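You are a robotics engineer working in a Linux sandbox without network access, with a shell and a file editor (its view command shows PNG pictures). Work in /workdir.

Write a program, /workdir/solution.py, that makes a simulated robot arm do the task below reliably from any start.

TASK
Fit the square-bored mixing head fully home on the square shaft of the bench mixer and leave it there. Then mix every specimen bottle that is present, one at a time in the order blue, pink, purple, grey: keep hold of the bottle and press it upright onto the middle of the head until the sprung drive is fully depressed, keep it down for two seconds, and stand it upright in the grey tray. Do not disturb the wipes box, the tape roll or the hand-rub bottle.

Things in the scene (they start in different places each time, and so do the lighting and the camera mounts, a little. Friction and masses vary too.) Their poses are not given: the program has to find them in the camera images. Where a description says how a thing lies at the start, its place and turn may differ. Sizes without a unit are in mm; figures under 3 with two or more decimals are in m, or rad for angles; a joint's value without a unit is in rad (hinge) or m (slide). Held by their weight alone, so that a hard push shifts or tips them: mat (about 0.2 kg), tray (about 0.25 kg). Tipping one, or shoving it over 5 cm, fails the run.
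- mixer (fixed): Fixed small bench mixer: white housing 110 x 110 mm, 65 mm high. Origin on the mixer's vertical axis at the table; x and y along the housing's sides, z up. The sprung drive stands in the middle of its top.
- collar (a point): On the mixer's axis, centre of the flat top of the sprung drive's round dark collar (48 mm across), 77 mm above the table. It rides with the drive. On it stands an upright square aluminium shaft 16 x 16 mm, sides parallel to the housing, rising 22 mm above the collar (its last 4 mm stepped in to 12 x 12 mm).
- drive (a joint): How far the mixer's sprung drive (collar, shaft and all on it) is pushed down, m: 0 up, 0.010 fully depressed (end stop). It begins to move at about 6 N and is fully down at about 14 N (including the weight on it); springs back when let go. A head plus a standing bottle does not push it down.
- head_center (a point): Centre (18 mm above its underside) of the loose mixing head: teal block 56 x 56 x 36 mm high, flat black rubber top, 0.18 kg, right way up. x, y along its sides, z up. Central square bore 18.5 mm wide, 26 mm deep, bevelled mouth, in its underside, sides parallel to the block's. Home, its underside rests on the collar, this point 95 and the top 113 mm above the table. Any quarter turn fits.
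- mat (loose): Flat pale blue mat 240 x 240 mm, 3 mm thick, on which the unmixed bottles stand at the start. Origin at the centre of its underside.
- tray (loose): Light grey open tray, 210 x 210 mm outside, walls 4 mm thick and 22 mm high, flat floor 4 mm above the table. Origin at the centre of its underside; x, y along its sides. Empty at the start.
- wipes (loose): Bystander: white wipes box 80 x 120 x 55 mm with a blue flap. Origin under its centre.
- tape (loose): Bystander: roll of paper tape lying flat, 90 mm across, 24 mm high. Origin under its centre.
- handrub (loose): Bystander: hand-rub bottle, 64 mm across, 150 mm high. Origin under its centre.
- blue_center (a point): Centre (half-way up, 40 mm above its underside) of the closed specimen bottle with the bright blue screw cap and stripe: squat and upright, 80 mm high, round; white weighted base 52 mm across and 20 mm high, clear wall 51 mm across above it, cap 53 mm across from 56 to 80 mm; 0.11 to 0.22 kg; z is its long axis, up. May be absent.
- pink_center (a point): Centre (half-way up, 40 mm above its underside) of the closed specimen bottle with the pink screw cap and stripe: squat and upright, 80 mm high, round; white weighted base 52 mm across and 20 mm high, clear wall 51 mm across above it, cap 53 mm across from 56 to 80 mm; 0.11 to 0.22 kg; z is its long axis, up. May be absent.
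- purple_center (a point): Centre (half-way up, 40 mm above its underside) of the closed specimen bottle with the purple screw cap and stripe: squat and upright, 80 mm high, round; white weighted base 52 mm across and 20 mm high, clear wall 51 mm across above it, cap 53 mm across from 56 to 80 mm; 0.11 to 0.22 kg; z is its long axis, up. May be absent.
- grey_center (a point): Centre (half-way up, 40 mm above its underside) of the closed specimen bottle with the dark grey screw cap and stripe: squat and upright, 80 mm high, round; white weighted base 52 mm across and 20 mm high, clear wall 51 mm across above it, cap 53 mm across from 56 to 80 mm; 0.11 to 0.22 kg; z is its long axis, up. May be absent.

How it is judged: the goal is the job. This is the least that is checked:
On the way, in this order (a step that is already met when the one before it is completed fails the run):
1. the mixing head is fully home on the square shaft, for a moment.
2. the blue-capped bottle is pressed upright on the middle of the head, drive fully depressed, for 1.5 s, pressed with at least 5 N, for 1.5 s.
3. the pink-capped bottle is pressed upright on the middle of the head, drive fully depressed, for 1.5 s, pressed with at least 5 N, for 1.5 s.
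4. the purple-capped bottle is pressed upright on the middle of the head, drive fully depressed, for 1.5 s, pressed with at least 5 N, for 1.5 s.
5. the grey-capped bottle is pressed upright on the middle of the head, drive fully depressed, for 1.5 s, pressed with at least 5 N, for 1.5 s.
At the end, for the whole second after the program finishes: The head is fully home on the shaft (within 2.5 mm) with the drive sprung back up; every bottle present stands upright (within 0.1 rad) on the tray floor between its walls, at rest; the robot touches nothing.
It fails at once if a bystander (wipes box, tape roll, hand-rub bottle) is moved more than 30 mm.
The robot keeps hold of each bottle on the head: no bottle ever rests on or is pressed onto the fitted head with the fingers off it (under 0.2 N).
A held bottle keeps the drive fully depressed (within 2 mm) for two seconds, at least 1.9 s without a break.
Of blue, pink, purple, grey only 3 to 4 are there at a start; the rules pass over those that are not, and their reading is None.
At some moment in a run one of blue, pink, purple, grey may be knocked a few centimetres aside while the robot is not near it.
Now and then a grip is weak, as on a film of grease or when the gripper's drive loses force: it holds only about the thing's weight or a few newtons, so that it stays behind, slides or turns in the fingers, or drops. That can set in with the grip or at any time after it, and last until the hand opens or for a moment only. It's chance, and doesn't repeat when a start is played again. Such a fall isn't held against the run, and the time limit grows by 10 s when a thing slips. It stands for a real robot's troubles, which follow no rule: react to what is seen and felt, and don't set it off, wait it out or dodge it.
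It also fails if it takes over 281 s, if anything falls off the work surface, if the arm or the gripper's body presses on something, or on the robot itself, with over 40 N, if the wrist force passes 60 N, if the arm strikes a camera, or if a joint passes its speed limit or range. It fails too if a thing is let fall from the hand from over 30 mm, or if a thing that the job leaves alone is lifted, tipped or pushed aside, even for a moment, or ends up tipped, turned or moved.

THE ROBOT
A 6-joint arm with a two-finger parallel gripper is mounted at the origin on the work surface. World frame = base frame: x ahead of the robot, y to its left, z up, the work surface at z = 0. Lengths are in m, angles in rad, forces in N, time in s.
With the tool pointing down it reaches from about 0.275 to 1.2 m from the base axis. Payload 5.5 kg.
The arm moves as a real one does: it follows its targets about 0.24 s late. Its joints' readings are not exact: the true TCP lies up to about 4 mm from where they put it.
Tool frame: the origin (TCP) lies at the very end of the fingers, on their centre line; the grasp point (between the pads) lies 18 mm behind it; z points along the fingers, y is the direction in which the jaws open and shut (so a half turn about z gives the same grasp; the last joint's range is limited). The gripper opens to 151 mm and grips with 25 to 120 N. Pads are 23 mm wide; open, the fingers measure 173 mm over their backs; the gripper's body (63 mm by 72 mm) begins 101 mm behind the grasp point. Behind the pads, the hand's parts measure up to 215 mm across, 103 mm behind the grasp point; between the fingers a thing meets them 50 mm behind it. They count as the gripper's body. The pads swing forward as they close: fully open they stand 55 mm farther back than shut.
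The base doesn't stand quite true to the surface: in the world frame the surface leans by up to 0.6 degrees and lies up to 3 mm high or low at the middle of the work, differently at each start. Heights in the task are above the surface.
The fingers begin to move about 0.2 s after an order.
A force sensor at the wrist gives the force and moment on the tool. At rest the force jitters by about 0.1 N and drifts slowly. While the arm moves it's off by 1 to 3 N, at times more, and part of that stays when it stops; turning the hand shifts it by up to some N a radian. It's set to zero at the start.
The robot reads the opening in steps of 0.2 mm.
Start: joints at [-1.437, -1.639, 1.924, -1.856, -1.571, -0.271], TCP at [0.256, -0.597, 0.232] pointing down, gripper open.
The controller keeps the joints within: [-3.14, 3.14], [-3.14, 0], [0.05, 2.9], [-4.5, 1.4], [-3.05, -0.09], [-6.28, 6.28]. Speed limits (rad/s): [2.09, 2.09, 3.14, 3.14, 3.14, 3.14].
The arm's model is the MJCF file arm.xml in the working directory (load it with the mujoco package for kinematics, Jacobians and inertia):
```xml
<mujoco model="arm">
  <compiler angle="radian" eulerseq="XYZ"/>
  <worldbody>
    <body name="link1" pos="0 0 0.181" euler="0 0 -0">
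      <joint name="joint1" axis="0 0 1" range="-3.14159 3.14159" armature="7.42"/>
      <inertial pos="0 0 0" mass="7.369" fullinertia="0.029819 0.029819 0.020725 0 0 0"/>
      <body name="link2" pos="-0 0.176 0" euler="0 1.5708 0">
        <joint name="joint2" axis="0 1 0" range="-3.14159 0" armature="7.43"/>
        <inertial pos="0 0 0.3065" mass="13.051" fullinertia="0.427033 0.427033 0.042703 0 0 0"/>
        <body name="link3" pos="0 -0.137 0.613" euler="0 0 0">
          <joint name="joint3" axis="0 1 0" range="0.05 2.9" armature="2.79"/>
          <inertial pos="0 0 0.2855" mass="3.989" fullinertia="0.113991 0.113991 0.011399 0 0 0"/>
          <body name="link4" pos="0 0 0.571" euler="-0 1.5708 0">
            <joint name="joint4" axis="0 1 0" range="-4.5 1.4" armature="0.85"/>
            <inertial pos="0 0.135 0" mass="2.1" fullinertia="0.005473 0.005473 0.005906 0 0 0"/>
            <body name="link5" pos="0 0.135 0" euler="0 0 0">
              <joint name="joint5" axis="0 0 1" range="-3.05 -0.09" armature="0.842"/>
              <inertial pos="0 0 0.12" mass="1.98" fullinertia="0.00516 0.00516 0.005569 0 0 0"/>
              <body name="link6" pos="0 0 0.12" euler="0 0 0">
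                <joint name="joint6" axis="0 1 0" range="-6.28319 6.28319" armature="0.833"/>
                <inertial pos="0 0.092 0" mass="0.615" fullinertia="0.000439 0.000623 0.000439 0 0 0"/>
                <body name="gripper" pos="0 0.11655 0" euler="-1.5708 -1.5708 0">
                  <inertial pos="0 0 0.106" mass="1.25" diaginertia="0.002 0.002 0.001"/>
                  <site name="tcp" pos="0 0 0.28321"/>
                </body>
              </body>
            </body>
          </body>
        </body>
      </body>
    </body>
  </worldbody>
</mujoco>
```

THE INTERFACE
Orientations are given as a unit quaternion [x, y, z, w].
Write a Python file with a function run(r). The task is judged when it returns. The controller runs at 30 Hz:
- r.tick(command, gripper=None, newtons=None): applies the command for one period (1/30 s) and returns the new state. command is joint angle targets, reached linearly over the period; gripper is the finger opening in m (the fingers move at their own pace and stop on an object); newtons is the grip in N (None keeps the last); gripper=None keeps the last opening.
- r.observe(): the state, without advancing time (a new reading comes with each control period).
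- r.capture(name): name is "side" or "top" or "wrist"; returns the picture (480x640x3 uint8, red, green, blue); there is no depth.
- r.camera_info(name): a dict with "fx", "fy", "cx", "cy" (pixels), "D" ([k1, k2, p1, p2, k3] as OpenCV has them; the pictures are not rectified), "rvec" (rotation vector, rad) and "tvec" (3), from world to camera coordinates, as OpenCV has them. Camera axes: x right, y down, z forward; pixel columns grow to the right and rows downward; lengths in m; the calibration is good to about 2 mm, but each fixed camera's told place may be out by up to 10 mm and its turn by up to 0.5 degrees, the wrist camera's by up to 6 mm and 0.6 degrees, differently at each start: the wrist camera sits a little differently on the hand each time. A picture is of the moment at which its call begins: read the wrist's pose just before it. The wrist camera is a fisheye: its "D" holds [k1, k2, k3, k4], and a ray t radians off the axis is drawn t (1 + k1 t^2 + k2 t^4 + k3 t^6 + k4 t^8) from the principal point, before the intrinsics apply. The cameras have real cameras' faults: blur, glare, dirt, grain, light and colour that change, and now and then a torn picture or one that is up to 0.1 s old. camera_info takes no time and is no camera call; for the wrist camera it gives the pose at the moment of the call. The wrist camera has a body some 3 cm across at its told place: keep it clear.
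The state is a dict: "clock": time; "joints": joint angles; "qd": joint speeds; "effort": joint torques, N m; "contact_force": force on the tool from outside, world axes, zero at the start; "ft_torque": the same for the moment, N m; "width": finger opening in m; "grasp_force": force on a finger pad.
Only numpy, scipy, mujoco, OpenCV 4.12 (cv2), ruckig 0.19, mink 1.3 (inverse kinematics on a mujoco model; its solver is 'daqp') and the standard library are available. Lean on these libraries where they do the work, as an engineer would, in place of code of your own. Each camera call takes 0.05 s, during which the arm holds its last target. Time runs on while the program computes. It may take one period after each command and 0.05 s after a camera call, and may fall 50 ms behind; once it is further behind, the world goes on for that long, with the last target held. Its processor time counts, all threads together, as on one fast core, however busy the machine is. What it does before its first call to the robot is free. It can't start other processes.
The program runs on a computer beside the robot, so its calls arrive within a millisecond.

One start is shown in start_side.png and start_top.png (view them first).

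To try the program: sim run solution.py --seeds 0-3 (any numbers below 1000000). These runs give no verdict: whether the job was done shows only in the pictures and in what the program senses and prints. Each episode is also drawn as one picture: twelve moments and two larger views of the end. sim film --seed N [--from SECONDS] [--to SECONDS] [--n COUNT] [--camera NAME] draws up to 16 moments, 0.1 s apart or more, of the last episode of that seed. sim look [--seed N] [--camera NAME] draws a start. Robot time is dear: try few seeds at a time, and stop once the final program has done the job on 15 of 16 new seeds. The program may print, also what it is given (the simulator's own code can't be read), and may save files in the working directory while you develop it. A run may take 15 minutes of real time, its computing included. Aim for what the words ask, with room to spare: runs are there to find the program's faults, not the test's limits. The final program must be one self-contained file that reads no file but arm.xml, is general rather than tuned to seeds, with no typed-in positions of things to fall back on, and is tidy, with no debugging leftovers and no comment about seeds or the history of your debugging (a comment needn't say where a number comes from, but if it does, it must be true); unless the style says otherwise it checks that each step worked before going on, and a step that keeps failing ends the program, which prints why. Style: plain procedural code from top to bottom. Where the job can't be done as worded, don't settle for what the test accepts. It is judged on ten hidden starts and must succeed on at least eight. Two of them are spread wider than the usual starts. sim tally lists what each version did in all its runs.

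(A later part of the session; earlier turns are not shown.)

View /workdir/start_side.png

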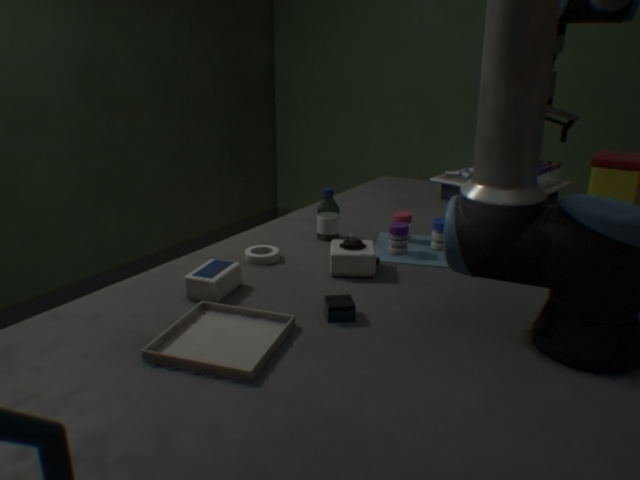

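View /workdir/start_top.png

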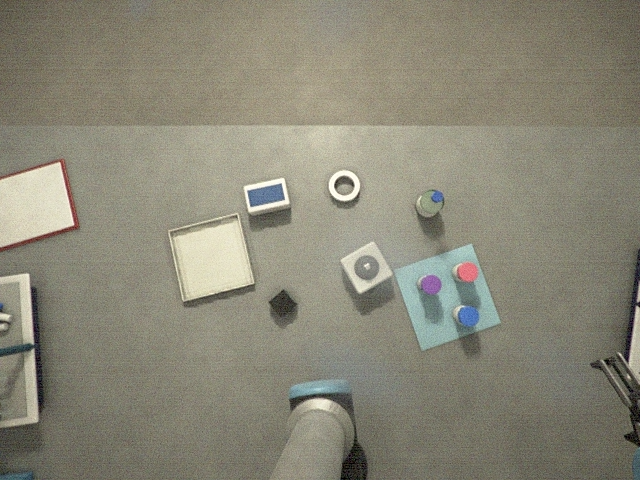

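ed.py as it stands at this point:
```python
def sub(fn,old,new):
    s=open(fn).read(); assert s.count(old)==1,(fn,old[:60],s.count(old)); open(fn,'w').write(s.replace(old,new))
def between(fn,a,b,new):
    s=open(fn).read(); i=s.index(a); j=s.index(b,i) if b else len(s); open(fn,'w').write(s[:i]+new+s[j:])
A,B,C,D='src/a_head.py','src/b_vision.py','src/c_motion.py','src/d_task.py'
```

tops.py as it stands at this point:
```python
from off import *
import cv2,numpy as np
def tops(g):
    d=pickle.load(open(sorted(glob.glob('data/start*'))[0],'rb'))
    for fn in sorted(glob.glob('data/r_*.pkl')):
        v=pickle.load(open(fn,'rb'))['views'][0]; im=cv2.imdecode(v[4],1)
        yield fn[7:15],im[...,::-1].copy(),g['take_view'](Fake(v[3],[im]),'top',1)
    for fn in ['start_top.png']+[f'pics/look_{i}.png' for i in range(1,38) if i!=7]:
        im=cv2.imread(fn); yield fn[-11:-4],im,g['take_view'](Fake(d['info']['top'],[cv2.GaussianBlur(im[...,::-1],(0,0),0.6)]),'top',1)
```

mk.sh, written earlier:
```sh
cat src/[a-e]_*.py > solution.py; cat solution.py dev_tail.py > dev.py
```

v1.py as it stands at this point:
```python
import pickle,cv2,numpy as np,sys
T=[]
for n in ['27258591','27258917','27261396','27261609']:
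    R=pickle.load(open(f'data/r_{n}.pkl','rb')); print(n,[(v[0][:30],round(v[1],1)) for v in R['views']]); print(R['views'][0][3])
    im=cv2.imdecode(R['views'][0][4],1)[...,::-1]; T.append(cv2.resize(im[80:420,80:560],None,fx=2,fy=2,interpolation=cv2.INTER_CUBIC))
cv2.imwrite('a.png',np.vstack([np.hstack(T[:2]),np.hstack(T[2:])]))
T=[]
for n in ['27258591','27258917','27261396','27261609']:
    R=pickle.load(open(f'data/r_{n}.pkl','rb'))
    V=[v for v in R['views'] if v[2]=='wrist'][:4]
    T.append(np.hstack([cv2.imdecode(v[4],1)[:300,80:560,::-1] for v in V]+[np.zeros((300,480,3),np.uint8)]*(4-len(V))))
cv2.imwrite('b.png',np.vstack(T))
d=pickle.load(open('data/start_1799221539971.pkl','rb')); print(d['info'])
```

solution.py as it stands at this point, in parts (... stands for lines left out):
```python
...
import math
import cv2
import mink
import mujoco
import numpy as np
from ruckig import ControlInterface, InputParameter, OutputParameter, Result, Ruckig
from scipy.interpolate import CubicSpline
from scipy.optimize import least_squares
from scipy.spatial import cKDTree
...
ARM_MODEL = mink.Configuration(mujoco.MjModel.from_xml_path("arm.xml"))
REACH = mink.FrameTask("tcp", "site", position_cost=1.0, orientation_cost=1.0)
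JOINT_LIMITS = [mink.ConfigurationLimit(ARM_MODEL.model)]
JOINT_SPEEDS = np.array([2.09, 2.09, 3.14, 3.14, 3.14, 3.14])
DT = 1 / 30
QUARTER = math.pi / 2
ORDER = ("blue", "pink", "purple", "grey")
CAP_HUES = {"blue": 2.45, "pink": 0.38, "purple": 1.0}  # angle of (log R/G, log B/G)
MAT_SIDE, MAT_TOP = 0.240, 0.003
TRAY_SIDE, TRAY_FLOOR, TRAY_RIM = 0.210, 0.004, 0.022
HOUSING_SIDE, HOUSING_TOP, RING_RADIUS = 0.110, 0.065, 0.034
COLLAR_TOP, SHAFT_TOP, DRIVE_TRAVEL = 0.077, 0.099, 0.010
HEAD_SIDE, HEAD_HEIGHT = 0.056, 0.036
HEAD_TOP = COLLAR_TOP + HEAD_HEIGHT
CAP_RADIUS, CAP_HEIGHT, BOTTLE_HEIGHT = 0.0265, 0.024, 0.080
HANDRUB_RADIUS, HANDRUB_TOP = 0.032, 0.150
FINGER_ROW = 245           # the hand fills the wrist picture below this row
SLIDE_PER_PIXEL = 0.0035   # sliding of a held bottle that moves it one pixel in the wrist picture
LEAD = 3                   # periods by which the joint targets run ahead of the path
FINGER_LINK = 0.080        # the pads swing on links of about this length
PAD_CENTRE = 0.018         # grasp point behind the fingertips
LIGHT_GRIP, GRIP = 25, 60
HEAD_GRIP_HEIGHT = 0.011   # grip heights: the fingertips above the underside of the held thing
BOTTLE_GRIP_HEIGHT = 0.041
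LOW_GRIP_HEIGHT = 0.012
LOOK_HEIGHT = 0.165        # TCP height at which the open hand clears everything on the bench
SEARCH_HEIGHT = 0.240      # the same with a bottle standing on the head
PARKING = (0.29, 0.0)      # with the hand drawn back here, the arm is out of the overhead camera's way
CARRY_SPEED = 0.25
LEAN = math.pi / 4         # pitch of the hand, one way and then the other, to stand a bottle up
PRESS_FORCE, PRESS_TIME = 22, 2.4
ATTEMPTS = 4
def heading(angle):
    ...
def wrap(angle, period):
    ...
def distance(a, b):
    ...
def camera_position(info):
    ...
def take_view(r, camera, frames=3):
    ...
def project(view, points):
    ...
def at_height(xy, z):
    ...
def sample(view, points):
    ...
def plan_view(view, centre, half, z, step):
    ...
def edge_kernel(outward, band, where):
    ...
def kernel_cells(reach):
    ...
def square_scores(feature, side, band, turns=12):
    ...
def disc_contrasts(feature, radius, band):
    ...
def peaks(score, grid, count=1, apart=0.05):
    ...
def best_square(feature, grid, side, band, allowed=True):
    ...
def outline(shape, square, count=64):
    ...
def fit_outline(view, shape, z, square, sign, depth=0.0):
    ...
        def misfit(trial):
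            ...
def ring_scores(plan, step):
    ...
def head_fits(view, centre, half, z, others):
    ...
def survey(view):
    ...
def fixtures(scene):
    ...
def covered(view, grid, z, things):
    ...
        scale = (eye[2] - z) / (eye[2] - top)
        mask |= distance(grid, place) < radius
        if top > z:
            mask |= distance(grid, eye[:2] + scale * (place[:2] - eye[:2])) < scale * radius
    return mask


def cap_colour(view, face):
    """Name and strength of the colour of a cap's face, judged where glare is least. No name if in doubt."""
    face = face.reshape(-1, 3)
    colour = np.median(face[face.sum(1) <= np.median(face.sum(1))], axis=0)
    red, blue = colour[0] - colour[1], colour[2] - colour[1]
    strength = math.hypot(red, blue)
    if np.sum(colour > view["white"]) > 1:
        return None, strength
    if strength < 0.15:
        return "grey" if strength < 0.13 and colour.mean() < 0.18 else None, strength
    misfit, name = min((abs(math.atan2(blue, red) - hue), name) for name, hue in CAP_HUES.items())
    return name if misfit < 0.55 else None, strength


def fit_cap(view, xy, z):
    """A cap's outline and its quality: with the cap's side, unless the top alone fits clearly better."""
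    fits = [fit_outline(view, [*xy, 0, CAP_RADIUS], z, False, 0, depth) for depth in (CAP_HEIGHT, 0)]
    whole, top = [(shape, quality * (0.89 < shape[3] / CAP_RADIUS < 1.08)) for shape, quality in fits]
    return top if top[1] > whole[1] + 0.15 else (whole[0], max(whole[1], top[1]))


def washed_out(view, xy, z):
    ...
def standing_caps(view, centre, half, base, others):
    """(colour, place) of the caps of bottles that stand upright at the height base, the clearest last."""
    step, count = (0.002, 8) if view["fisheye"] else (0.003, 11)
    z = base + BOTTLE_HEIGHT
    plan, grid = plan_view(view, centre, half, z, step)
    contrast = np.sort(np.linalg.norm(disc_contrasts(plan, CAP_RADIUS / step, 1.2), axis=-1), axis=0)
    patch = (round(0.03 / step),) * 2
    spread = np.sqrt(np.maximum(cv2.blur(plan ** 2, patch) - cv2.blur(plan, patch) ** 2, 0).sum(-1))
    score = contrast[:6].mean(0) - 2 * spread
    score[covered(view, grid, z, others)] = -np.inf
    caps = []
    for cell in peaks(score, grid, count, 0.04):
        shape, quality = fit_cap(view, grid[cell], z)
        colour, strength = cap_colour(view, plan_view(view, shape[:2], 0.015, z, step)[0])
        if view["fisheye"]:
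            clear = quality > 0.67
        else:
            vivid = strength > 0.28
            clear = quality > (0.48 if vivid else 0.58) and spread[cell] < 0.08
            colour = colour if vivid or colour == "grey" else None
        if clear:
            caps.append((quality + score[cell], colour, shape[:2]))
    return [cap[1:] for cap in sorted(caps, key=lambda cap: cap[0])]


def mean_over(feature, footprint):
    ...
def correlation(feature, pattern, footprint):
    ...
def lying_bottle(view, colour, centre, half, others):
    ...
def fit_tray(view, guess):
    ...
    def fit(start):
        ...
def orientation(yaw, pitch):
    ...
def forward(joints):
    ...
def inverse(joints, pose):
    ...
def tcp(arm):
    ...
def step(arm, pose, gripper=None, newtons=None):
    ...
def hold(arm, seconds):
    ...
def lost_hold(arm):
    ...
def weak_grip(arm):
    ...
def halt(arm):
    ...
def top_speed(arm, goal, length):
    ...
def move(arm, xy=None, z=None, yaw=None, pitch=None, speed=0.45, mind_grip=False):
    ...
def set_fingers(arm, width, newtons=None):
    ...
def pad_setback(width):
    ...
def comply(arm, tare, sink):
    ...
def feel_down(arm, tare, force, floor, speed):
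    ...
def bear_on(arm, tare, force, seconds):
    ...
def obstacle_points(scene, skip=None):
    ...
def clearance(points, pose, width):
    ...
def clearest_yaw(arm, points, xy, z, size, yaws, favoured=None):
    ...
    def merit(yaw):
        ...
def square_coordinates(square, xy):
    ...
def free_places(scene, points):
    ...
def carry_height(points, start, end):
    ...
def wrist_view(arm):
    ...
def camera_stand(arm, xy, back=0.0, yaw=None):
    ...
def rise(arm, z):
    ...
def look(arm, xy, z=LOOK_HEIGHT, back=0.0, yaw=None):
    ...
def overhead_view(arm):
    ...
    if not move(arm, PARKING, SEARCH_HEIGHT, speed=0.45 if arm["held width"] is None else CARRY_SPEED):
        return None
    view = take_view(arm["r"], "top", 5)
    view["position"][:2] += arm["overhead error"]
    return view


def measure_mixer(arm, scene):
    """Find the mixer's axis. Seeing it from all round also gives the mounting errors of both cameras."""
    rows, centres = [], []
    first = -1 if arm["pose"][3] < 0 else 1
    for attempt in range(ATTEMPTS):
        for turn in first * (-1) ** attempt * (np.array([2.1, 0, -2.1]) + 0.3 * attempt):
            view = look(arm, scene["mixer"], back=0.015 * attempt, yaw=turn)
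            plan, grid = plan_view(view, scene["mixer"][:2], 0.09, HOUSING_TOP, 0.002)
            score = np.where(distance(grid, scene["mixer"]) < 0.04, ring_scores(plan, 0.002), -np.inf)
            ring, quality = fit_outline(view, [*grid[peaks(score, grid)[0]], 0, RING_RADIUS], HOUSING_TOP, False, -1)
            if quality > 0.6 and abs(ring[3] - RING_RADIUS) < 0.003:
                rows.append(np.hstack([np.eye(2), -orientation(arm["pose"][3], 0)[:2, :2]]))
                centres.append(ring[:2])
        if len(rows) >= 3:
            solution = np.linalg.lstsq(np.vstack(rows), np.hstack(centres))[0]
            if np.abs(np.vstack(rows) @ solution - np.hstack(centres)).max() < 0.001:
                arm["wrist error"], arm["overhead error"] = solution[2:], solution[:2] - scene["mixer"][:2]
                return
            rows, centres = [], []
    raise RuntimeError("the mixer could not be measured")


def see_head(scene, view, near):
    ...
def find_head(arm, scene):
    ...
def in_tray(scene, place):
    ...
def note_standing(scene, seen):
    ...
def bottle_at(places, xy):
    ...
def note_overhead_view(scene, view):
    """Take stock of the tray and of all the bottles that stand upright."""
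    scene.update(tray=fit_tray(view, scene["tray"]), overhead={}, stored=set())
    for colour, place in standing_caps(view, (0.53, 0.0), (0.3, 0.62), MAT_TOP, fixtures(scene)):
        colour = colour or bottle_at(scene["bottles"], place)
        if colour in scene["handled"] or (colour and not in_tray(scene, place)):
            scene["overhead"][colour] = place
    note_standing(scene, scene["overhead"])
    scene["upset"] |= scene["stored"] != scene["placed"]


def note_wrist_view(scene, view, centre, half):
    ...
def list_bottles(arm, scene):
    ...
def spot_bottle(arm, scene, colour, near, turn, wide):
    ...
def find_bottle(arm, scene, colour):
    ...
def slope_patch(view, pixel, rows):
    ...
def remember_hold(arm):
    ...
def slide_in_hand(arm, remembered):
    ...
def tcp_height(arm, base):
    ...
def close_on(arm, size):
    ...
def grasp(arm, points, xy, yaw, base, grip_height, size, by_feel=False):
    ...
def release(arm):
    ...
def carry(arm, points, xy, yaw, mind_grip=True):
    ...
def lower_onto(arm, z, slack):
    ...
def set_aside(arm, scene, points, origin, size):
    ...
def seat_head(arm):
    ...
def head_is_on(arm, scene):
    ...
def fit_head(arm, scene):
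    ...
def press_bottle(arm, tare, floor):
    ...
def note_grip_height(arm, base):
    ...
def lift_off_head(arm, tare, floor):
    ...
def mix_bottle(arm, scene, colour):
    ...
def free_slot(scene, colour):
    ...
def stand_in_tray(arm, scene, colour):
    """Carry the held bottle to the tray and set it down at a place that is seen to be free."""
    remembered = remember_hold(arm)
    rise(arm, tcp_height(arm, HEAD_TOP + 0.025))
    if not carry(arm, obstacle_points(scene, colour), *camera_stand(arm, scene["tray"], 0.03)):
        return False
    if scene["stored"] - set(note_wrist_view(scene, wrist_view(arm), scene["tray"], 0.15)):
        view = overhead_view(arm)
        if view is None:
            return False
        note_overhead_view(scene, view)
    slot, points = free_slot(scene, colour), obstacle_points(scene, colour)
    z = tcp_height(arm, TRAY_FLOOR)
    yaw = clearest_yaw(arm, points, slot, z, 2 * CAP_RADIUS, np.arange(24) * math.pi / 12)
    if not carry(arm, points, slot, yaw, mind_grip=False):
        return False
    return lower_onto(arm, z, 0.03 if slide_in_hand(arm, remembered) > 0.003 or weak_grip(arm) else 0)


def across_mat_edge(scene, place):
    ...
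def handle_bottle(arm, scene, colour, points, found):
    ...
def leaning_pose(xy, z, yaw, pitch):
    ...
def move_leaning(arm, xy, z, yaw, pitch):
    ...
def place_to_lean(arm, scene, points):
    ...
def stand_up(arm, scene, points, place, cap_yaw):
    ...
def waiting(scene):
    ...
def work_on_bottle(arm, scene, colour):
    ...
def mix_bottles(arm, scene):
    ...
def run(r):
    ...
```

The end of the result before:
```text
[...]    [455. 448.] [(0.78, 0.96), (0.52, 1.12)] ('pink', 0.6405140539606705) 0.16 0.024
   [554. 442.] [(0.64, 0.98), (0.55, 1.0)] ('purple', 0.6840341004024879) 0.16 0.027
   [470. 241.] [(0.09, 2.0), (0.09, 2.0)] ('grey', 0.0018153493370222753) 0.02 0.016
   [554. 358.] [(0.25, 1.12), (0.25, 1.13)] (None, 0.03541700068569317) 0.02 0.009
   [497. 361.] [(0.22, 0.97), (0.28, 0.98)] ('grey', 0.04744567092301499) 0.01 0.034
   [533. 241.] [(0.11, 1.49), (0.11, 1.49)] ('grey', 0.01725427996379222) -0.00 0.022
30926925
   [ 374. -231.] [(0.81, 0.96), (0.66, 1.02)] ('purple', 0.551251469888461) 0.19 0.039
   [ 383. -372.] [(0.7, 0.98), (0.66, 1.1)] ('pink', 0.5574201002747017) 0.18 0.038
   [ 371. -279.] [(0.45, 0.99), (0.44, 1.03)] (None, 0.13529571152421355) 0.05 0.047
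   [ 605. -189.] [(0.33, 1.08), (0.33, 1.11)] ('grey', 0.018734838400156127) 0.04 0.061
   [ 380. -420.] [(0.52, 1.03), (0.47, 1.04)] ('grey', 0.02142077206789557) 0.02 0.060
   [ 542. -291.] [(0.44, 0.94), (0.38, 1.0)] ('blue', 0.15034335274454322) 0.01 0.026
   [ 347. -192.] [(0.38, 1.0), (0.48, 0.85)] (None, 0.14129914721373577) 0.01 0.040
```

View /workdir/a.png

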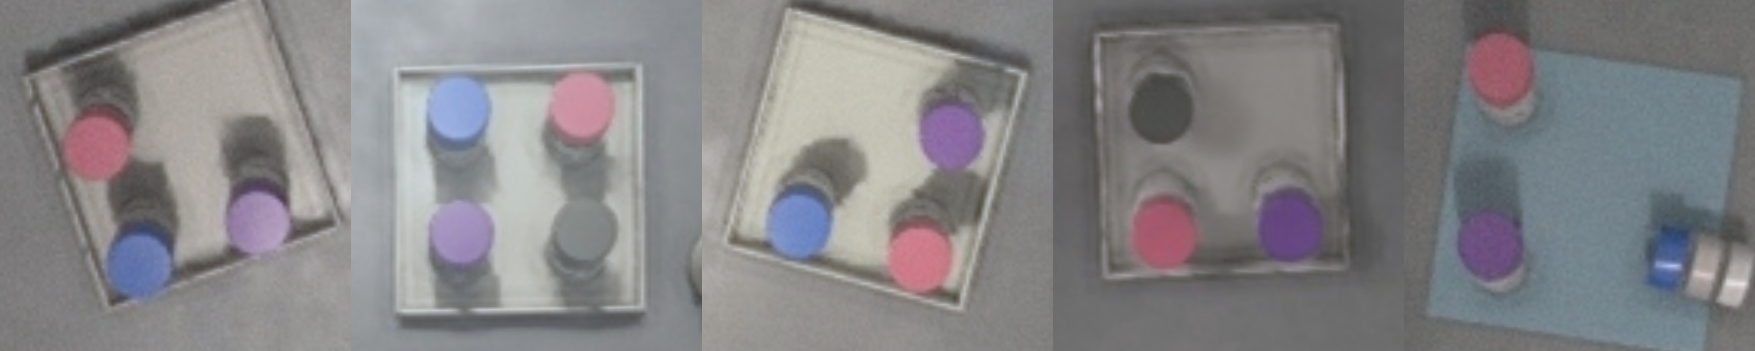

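```bash
cd /workdir && python - <<'E'
from ed import *
between(B,'def cap_colour','def fit_cap','''def cap_colour(view, xy, z):
    """Name of the cap seen at a place, judged where glare is least; None if in doubt."""
    face = plan_view(view, xy, 0.015, z, 0.002)[0].reshape(-1, 3)
    colour = np.median(face[face.sum(1) <= np.median(face.sum(1))], axis=0)
    red, blue = colour[0] - colour[1], colour[2] - colour[1]
    strength = math.hypot(red, blue)
    if np.sum(colour > view["white"]) > 1:
        return None
    if strength < 0.15:
        return "grey" if strength < 0.13 and colour.mean() < 0.18 else None
    misfit, name = min((abs(math.atan2(blue, red) - hue), name) for name, hue in CAP_HUES.items())
    like_the_mat = name == "blue" and strength < 0.25
    return None if misfit > 0.55 or like_the_mat else name


''')
between(B,'        colour, strength = cap_colour','            caps.append','''        colour = cap_colour(view, shape[:2], z)
        if view["fisheye"]:
            clear = quality > 0.67
        else:
            clear = quality > (0.48 if colour in CAP_HUES else 0.58) and score[cell] > 0.04
        if clear:
''')
sub(D,'''    for colour, place in standing_caps(view, (0.53, 0.0), (0.3, 0.62), MAT_TOP, fixtures(scene)):
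        colour = colour or bottle_at(scene["bottles"], place)
        if colour in scene["handled"] or (colour and not in_tray(scene, place)):
            scene["overhead"][colour] = place
''','''    caps = standing_caps(view, (0.53, 0.0), (0.3, 0.62), MAT_TOP, fixtures(scene))
    for colour, place in caps:
        shadow = colour not in CAP_HUES and any(name in CAP_HUES and distance(xy, place) < 0.068 for name, xy in caps)
        colour = colour or bottle_at(scene["bottles"], place)
        if colour and not shadow and (colour in scene["handled"] or not in_tray(scene, place)):
            scene["overhead"][colour] = place
''')
E
sh mk.sh; awk 'length>120{print FILENAME":"FNR}' src/*.py
cat > t19.py <<'E'
from tops import *
G=load('abcd'); globals().update(G)
def mk(v): return take_view(Fake(v[3],[cv2.imdecode(v[4],1)]),v[2],1)
def seen(sc,view):
    s=dict(sc,bottles={},handled=set(ORDER),placed=set(),upset=False); note_overhead_view(s,view); return ''.join(c[:2] for c in ORDER if c in s['overhead'])
print([(name,seen(survey(view),view)) for name,im,view in tops(G)])
for n in ('29384523','29468930','29808307','29880812','30926925'):
    V=[v for v in pickle.load(open(f'data/r_{n}.pkl','rb'))['views'] if v[2]=='top']; sc=survey(mk(V[0])); print(n,[seen(sc,mk(v)) for v in V])
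E
python t19.py
```

```text
[('22932597', 'blpipugr'), ('23008879', 'blpipu'), ('23336064', 'blpipugr'), ('24499059', 'blpigr'), ('24625763', 'blpipu'), ('24960866', 'pipugr'), ('24968578', 'blpugr'), ('24992843', 'pipugr'), ('25103568', 'blpipugr'), ('25600240', 'blpipugr'), ('25647037', 'blpigr'), ('25652356', 'blpipugr'), ('25708297', 'blpipugr'), ('25839001', 'blpipu'), ('25975728', 'blpipugr'), ('26137633', 'pipugr'), ('26471936', 'blpugr'), ('27258591', 'pipugr'), ('27258917', 'blpipugr'), ('27261396', 'pipugr'), ('27261609', 'blpipu'), ('27359338', 'blpipu'), ('29384523', 'pipugr'), ('29468930', 'blpipu'), ('29808307', 'pipugr'), ('29880812', 'blpipugr'), ('30031450', 'blpipu'), ('30926925', 'blpipu'), ('art_top', 'blpipu'), ('/look_1', 'blpipugr'), ('/look_2', 'blpugr'), ('/look_3', 'blpipugr'), ('/look_4', 'pipugr'), ('/look_5', 'blpipu'), ('/look_6', 'blpipugr'), ('/look_8', 'blpigr'), ('/look_9', 'blpipu'), ('look_10', 'pipugr'), ('look_11', 'blpugr'), ('look_12', 'blpipugr'), ('look_13', 'blpipugr'), ('look_14', 'blpipu'), ('look_15', 'blpipugr'), ('look_16', 'blpipu'), ('look_17', 'blpipugr'), ('look_18', 'blpugr'), ('look_19', 'blpipugr'), ('look_20', 'blpipugr'), ('look_21', 'blpipugr'), ('look_22', 'blpipugr'), ('look_23', 'blpipu'), ('look_24', 'blpugr'), ('look_25', 'blpipugr'), ('look_26', 'blpipu'), ('look_27', 'blpipugr'), ('look_28', 'blpugr'), ('look_29', 'blpipugr'), ('look_30', 'blpipugr'), ('look_31', 'pipugr'), ('look_32', 'blpipugr'), ('look_33', 'blpipugr'), ('look_34', 'blpipugr'), ('look_35', 'blpigr'), ('look_36', 'blpipugr'), ('look_37', 'blpipugr')]
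29384523 ['pipugr', 'pipugr', 'pipugr', 'pipugr', 'pipugr']
29468930 ['blpipu', 'blpipu', 'blpipu', 'blpu', 'blpipu', 'blpi', 'blpipu']
29808307 ['pipugr', 'pipugr', 'pipugr', 'pipugr', 'pipugr']
29880812 ['blpipugr', 'blpipugr', 'blpipugr', 'blpipugr', 'blpigr', 'blpipugr', 'blpipu', 'blpipu']
30926925 ['blpipu', 'blpipu', 'pipu', 'blpipu', 'blpipu', 'blpipu', 'blpipu', 'blpipu', 'blpipu']
```

```bash
cd /workdir && python - <<'E'
from ed import *
between(D,'def look(','def measure_mixer','''def travel(arm, xy, z, yaw=None):
    rise(arm, LOOK_HEIGHT)
    if not move(arm, xy, z, yaw):
        raise RuntimeError("the hand met something on its way")


def look(arm, xy, z=LOOK_HEIGHT, back=0.0, yaw=None):
    place, yaw = camera_stand(arm, xy, back, yaw)
    travel(arm, place, z, yaw)
    return wrist_view(arm)


def overhead_view(arm):
    """Draw the hand back, out of the way, and take an overhead picture."""
    if distance(arm["pose"], PARKING) > 0.01:
        travel(arm, PARKING, SEARCH_HEIGHT)
    view = take_view(arm["r"], "top", 5)
    view["position"][:2] += arm["overhead error"]
    return view


''')
sub(D,'''        view = overhead_view(arm)
        if view is None:
            return False
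        note_overhead_view(scene, view)
''','''        if not carry(arm, obstacle_points(scene, colour), PARKING, None):
            return False
        note_overhead_view(scene, overhead_view(arm))
''')
E
sh mk.sh; sed -n '/- looking$/,/^def slope_patch/p' solution.py; sed -n '/^def fit_head/,/^def press_bottle/p;/^def stand_in_tray/,/^def leaning_pose/p;/^def waiting/,$p' solution.py; python -m pyflakes solution.py; wc -l solution.py
```

```text
# ---------------------------------------------------------------- looking

def wrist_view(arm):
    hold(arm, 0.4)
    view = take_view(arm["r"], "wrist")
    view["position"] += orientation(*arm["pose"][3:])[:, :2] @ arm["wrist error"]
    return view


def camera_stand(arm, xy, back=0.0, yaw=None):
    """TCP place and yaw that put the camera straight over xy, or short of it by back.

    The yaw is the one asked for, unless that takes the hand close to the base or far out to a side.
    """
    wanted = wrap(arm["pose"][3] if yaw is None else yaw, 2 * math.pi)
    yaws = wrap(wanted + np.arange(24) * math.pi / 12, 2 * math.pi)
    offset = arm["camera offset"] + arm["wrist error"] + [back, 0]
    places = np.array([xy[:2] - orientation(angle, 0)[:2, :2] @ offset for angle in yaws])
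    outside = np.maximum(0.33 - places[:, 0], 0) + np.maximum(np.abs(places[:, 1]) - 0.55, 0)
    best = np.argmin(np.abs(yaws - wanted) + 100 * outside)
    return places[best], yaws[best]


def rise(arm, z):
    if arm["pose"][2] < z:
        move(arm, z=z)


def travel(arm, xy, z, yaw=None):
    rise(arm, LOOK_HEIGHT)
    if not move(arm, xy, z, yaw):
        raise RuntimeError("the hand met something on its way")


def look(arm, xy, z=LOOK_HEIGHT, back=0.0, yaw=None):
    place, yaw = camera_stand(arm, xy, back, yaw)
    travel(arm, place, z, yaw)
    return wrist_view(arm)


def overhead_view(arm):
    """Draw the hand back, out of the way, and take an overhead picture."""
    if distance(arm["pose"], PARKING) > 0.01:
        travel(arm, PARKING, SEARCH_HEIGHT)
    view = take_view(arm["r"], "top", 5)
    view["position"][:2] += arm["overhead error"]
    return view


def measure_mixer(arm, scene):
    """Find the mixer's axis. Seeing it from all round also gives the mounting errors of both cameras."""
    rows, centres = [], []
    first = -1 if arm["pose"][3] < 0 else 1
    for attempt in range(ATTEMPTS):
        for turn in first * (-1) ** attempt * (np.array([2.1, 0, -2.1]) + 0.3 * attempt):
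            view = look(arm, scene["mixer"], back=0.015 * attempt, yaw=turn)
            plan, grid = plan_view(view, scene["mixer"][:2], 0.09, HOUSING_TOP, 0.002)
            score = np.where(distance(grid, scene["mixer"]) < 0.04, ring_scores(plan, 0.002), -np.inf)
            ring, quality = fit_outline(view, [*grid[peaks(score, grid)[0]], 0, RING_RADIUS], HOUSING_TOP, False, -1)
            if quality > 0.6 and abs(ring[3] - RING_RADIUS) < 0.003:
                rows.append(np.hstack([np.eye(2), -orientation(arm["pose"][3], 0)[:2, :2]]))
                centres.append(ring[:2])
        if len(rows) >= 3:
            solution = np.linalg.lstsq(np.vstack(rows), np.hstack(centres))[0]
            if np.abs(np.vstack(rows) @ solution - np.hstack(centres)).max() < 0.001:
                arm["wrist error"], arm["overhead error"] = solution[2:], solution[:2] - scene["mixer"][:2]
                return
            rows, centres = [], []
    raise RuntimeError("the mixer could not be measured")


def see_head(scene, view, near):
    """[x, y, yaw] of the head and the height it rests at, if it shows the right way up close to near."""
    bases, others = ((COLLAR_TOP, SHAFT_TOP), []) if distance(near, scene["mixer"]) < 0.03 else ((0,), fixtures(scene))
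    merit, head, base = max(((merit, head, base) for base in bases
                             for merit, head in head_fits(view, near[:2], 0.11, base + HEAD_HEIGHT, others)),
                            key=lambda fit: fit[0])
    return (head, base) if merit > 0.65 else None


def find_head(arm, scene):
    """Look at each likely place from straight above; in case of glare, then askew and from overhead."""
    for near in scene["head guesses"]:
        for back, turn in ((0, 0), (0.05, 0), (0.05, 2.5)):
            view = look(arm, near, back=back, yaw=arm["pose"][3] + turn)
            found = see_head(scene, view, near)
            if found and distance(found[0], view["position"]) > back + 0.025:
                view = look(arm, found[0], back=back)
                found = see_head(scene, view, found[0])
            if found:
                note_wrist_view(scene, view, near, 0.15)
                return found
        found = see_head(scene, overhead_view(arm), near)
        if found:
            return found
    raise RuntimeError("the head is not to be seen the right way up")


def in_tray(scene, place):
    return np.abs(square_coordinates(scene["tray"], place)).max() < TRAY_SIDE / 2 - CAP_RADIUS + 0.003


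def note_standing(scene, seen):
    scene["bottles"].update(seen)
    scene["stored"] |= {colour for colour in scene["placed"] & set(seen) if in_tray(scene, seen[colour])}


def bottle_at(places, xy):
    return next((colour for colour, place in places.items() if distance(place, xy) < 0.015), None)


def note_overhead_view(scene, view):
    """Take stock of the tray and of all the bottles that stand upright."""
    scene.update(tray=fit_tray(view, scene["tray"]), overhead={}, stored=set())
    caps = standing_caps(view, (0.53, 0.0), (0.3, 0.62), MAT_TOP, fixtures(scene))
    for colour, place in caps:
        shadow = colour not in CAP_HUES and any(name in CAP_HUES and distance(xy, place) < 0.068 for name, xy in caps)
        colour = colour or bottle_at(scene["bottles"], place)
        if colour and not shadow and (colour in scene["handled"] or not in_tray(scene, place)):
            scene["overhead"][colour] = place
    note_standing(scene, scene["overhead"])
    scene["upset"] |= scene["stored"] != scene["placed"]


def note_wrist_view(scene, view, centre, half):
    """Note and return the standing bottles. Glare falsifies colours here, so a cap is known first by its place."""
    by_colour, by_place = {}, {}
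    for colour, place in standing_caps(view, centre[:2], half, MAT_TOP, fixtures(scene)):
        known = bottle_at(scene["overhead"] if colour else scene["bottles"], place)
        if known:
            by_place[known] = place
        elif colour:
            by_colour[colour] = place
    seen = {**by_colour, **by_place}
    note_standing(scene, seen)
    return seen


def list_bottles(arm, scene):
    """Unless all four bottles show from overhead, look over the mat with the wrist camera as well."""
    for attempt in range(ATTEMPTS):
        if len(scene["bottles"]) >= (3 if attempt else 4):
            return
        view = look(arm, scene["mat"], SEARCH_HEIGHT, 0.05, arm["pose"][3] + 1.6 * bool(attempt))
        note_wrist_view(scene, view, scene["mat"], 0.2)
    if len(scene["bottles"]) < 3:
        raise RuntimeError("fewer than three bottles are to be seen")


def spot_bottle(arm, scene, colour, near, turn, wide):
    """One look for a bottle: its place, the height it rests at, its yaw if it lies, and how far off the camera is.

    If the wrist camera is blind to it, the overhead picture has to do; but there a shadow can pass for a grey cap.
    """
    astray = scene["upset"] and colour not in scene["overhead"]
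    by_mixer = astray and distance(near, scene["mixer"]) < 0.1
    view = look(arm, near, SEARCH_HEIGHT if wide or by_mixer else LOOK_HEIGHT, yaw=arm["pose"][3] + turn)
    on_head = [place for _, place in standing_caps(view, scene["mixer"][:2], 0.06, HEAD_TOP, [])
               if distance(place, scene["mixer"]) < 0.035] if by_mixer else []
    standing = note_wrist_view(scene, view, near, 0.26 if wide else 0.16)
    if colour in standing:
        place, base, yaw = standing[colour], MAT_TOP, None
    elif on_head:
        place, base, yaw = on_head[-1], HEAD_TOP, None
    elif colour in scene["overhead"] and (colour != "grey" or washed_out(view, near[:2], BOTTLE_HEIGHT)):
        return {"place": scene["overhead"][colour], "base": MAT_TOP, "cap yaw": None, "range": None}
    else:
        others = fixtures(scene) + [(xy, CAP_RADIUS, BOTTLE_HEIGHT) for xy in standing.values()]
        lying = lying_bottle(view, colour, near[:2], 0.26 if wide else 0.1, others) if astray else None
        if lying is None:
            return None
        place, base, yaw = lying[:2], MAT_TOP, lying[2]
    return {"place": place, "base": base, "cap yaw": yaw, "range": distance(place, view["position"])}


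def find_bottle(arm, scene, colour):
    """Search for a bottle, first where it last was, and measure it from straight above."""
    last = scene["bottles"][colour]
    stations = [(last, 0), (last, 2.5)] + [(scene[name], 0) for name in ("mixer", "tray", "mat", "wipes", "handrub")]
    for index, (near, turn) in enumerate(stations):
        found = spot_bottle(arm, scene, colour, near, turn, index > 0)
        if found and found["range"] is not None and found["range"] > 0.03:
            scene["overhead"].pop(colour, None)
            good_enough = found["cap yaw"] is None and found["range"] < 0.12
            found = spot_bottle(arm, scene, colour, found["place"], 0, False) or (found if good_enough else None)
        if found:
            return found
    return None


def slope_patch(view, pixel, rows):
def fit_head(arm, scene):
    for _ in range(ATTEMPTS):
        head, base = find_head(arm, scene)
        if "grey" in scene["bottles"] and distance(scene["bottles"]["grey"], head) < 0.04:
            del scene["bottles"]["grey"]  # the dark head itself was taken for a grey cap
        points = obstacle_points(scene)
        round_mixer = points[distance(points, scene["mixer"]) > 0.09]
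        near_head = round_mixer if base else points
        yaw = clearest_yaw(arm, near_head, head, base + 0.005, HEAD_SIDE, head[2] + QUARTER * np.arange(4))
        outcome = "missed"
        if grasp(arm, near_head, head, yaw, base, HEAD_GRIP_HEIGHT, HEAD_SIDE):
            yaw = clearest_yaw(arm, round_mixer, scene["mixer"], COLLAR_TOP, HEAD_SIDE,
                               scene["mixer"][2] + QUARTER * np.arange(4))
            outcome = seat_head(arm) if carry(arm, points, scene["mixer"], yaw) else "weak grip"
            if outcome in ("stuck", "weak grip"):
                set_aside(arm, scene, points, None if base else head, HEAD_SIDE)
        outcome = "dropped" if lost_hold(arm) else outcome
        scene["head guesses"] = [arm["pose"][:2].copy(), head, scene["mixer"]]
        release(arm)
        if outcome == "home" and head_is_on(arm, scene):
            print(f"head: home at {arm['state']['clock']:.0f} s")
            return
        print(f"head: not fitted yet ({outcome})")
    raise RuntimeError("the head could not be fitted")


# ---------------------------------------------------------------- the bottles

def press_bottle(arm, tare, floor):
def stand_in_tray(arm, scene, colour):
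    """Carry the held bottle to the tray and set it down at a place that is seen to be free."""
    remembered = remember_hold(arm)
    rise(arm, tcp_height(arm, HEAD_TOP + 0.025))
    if not carry(arm, obstacle_points(scene, colour), *camera_stand(arm, scene["tray"], 0.03)):
        return False
    if scene["stored"] - set(note_wrist_view(scene, wrist_view(arm), scene["tray"], 0.15)):
        if not carry(arm, obstacle_points(scene, colour), PARKING, None):
            return False
        note_overhead_view(scene, overhead_view(arm))
    slot, points = free_slot(scene, colour), obstacle_points(scene, colour)
    z = tcp_height(arm, TRAY_FLOOR)
    yaw = clearest_yaw(arm, points, slot, z, 2 * CAP_RADIUS, np.arange(24) * math.pi / 12)
    if not carry(arm, points, slot, yaw, mind_grip=False):
        return False
    return lower_onto(arm, z, 0.03 if slide_in_hand(arm, remembered) > 0.003 or weak_grip(arm) else 0)


def across_mat_edge(scene, place):
    """For a bottle that may be tilted on the mat's edge, the yaw at which the jaws square it up."""
    reach = np.abs(square_coordinates(scene["mat"], place))
    if MAT_SIDE / 2 - 0.015 < reach.max() < MAT_SIDE / 2 + 0.04:
        return scene["mat"][2] + QUARTER * (1 + np.argmax(reach))
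    return None


def handle_bottle(arm, scene, colour, points, found):
    """Take an upright bottle, mix it unless that is done, and stand it in the tray. Returns what came of it."""
    place, base, size, turns = found["place"], found["base"], 2 * CAP_RADIUS, np.arange(36) * math.pi / 18
    yaw = clearest_yaw(arm, points, place, base + BOTTLE_GRIP_HEIGHT, size, turns, across_mat_edge(scene, place))
    if not grasp(arm, points, place, yaw, base, BOTTLE_GRIP_HEIGHT, size, by_feel=found["range"] is None):
        return "missed"
    remembered = remember_hold(arm)
    if not move(arm, z=arm["pose"][2] + 0.015, mind_grip=True) or slide_in_hand(arm, remembered) > 0.005:
        return "slipped on lifting"
    if colour not in scene["mixed"]:
        round_mixer = points[distance(points, scene["mixer"]) > 0.09]
        yaw = clearest_yaw(arm, round_mixer, scene["mixer"], HEAD_TOP, size, yaw + turns)
        if not carry(arm, points, scene["mixer"], yaw) or slide_in_hand(arm, remembered) > 0.005:
            return "slipped on the way to the mixer"
        if not mix_bottle(arm, scene, colour):
            return "slipped on the head"
    return "placed" if stand_in_tray(arm, scene, colour) else "slipped on the way to the tray"


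def leaning_pose(xy, z, yaw, pitch):
def waiting(scene):
    return [colour for colour in ORDER if colour in scene["bottles"] and colour not in scene["stored"]]


def work_on_bottle(arm, scene, colour):
    """One try at bringing a bottle nearer to being mixed and standing in the tray."""
    found = find_bottle(arm, scene, colour)
    if found is None:
        if len(scene["bottles"]) < 4 or colour in scene["handled"]:
            raise RuntimeError(f"the {colour} bottle is not to be found")
        del scene["bottles"][colour]
        return "not there on a close look"
    if colour in scene["stored"]:
        return "stands in the tray"
    if waiting(scene)[0] != colour:
        return "waits for a bottle that has only now shown"
    scene["placed"].discard(colour)
    points = obstacle_points(scene, colour)
    if found["cap yaw"] is None:
        outcome = handle_bottle(arm, scene, colour, points, found)
        if outcome.startswith("slipped"):
            set_aside(arm, scene, points, found["place"] if found["base"] == MAT_TOP else None, 2 * CAP_RADIUS)
    else:
        stand_up(arm, scene, points, found["place"], found["cap yaw"])
        outcome = "found on its side"
    if lost_hold(arm):
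        outcome += ", fell from the hand"
    if outcome != "missed":
        scene["handled"].add(colour)
    if outcome == "placed":
        scene["placed"].add(colour)
    else:
        scene["upset"] = True
    scene["bottles"][colour] = arm["pose"][:2].copy()
    release(arm)
    note_overhead_view(scene, overhead_view(arm))
    return "mixed, stands in the tray" if colour in scene["stored"] else outcome


def mix_bottles(arm, scene):
    note_overhead_view(scene, overhead_view(arm))
    list_bottles(arm, scene)
    tries = dict.fromkeys(ORDER, 0)
    while waiting(scene):
        colour = waiting(scene)[0]
        tries[colour] += 1
        if tries[colour] > 2 * ATTEMPTS:
            raise RuntimeError(f"the {colour} bottle could not be mixed and stood in the tray")
        outcome = work_on_bottle(arm, scene, colour)
        print(f"{colour}: {outcome} at {arm['state']['clock']:.0f} s")


def run(r):
    state = r.observe()
    position, rotation = forward(state["joints"])
    camera = camera_position(r.camera_info("wrist"))
    arm = {"r": r, "state": state, "joints": np.array(state["joints"]),
           "pose": np.array([*position, math.atan2(rotation[1, 0], rotation[0, 0]), 0]),
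           "held width": None, "grip height": 0.0, "weak time": 0.0,
           "camera offset": (rotation.T @ (camera - position))[:2], "wrist error": np.zeros(2)}
    try:
        view = take_view(r, "top", 7)
        scene = survey(view)
        measure_mixer(arm, scene)
        for place in (*scene.values(), view["position"]):
            place[..., :2] += arm["overhead error"]
        # bottles: last known places. overhead: those standing in the last overhead picture. placed: set down in
        # the tray. stored: then seen standing there. upset: something went wrong, so a bottle may have fallen.
        scene.update(bottles={}, handled=set(), mixed=[], placed=set(), upset=False)
        note_overhead_view(scene, view)
        fit_head(arm, scene)
        mix_bottles(arm, scene)
        print("done:", ", ".join(scene["mixed"]))
    except RuntimeError as reason:
        print("stopped:", reason)
    hold(arm, 0.3)
1174 solution.py
```

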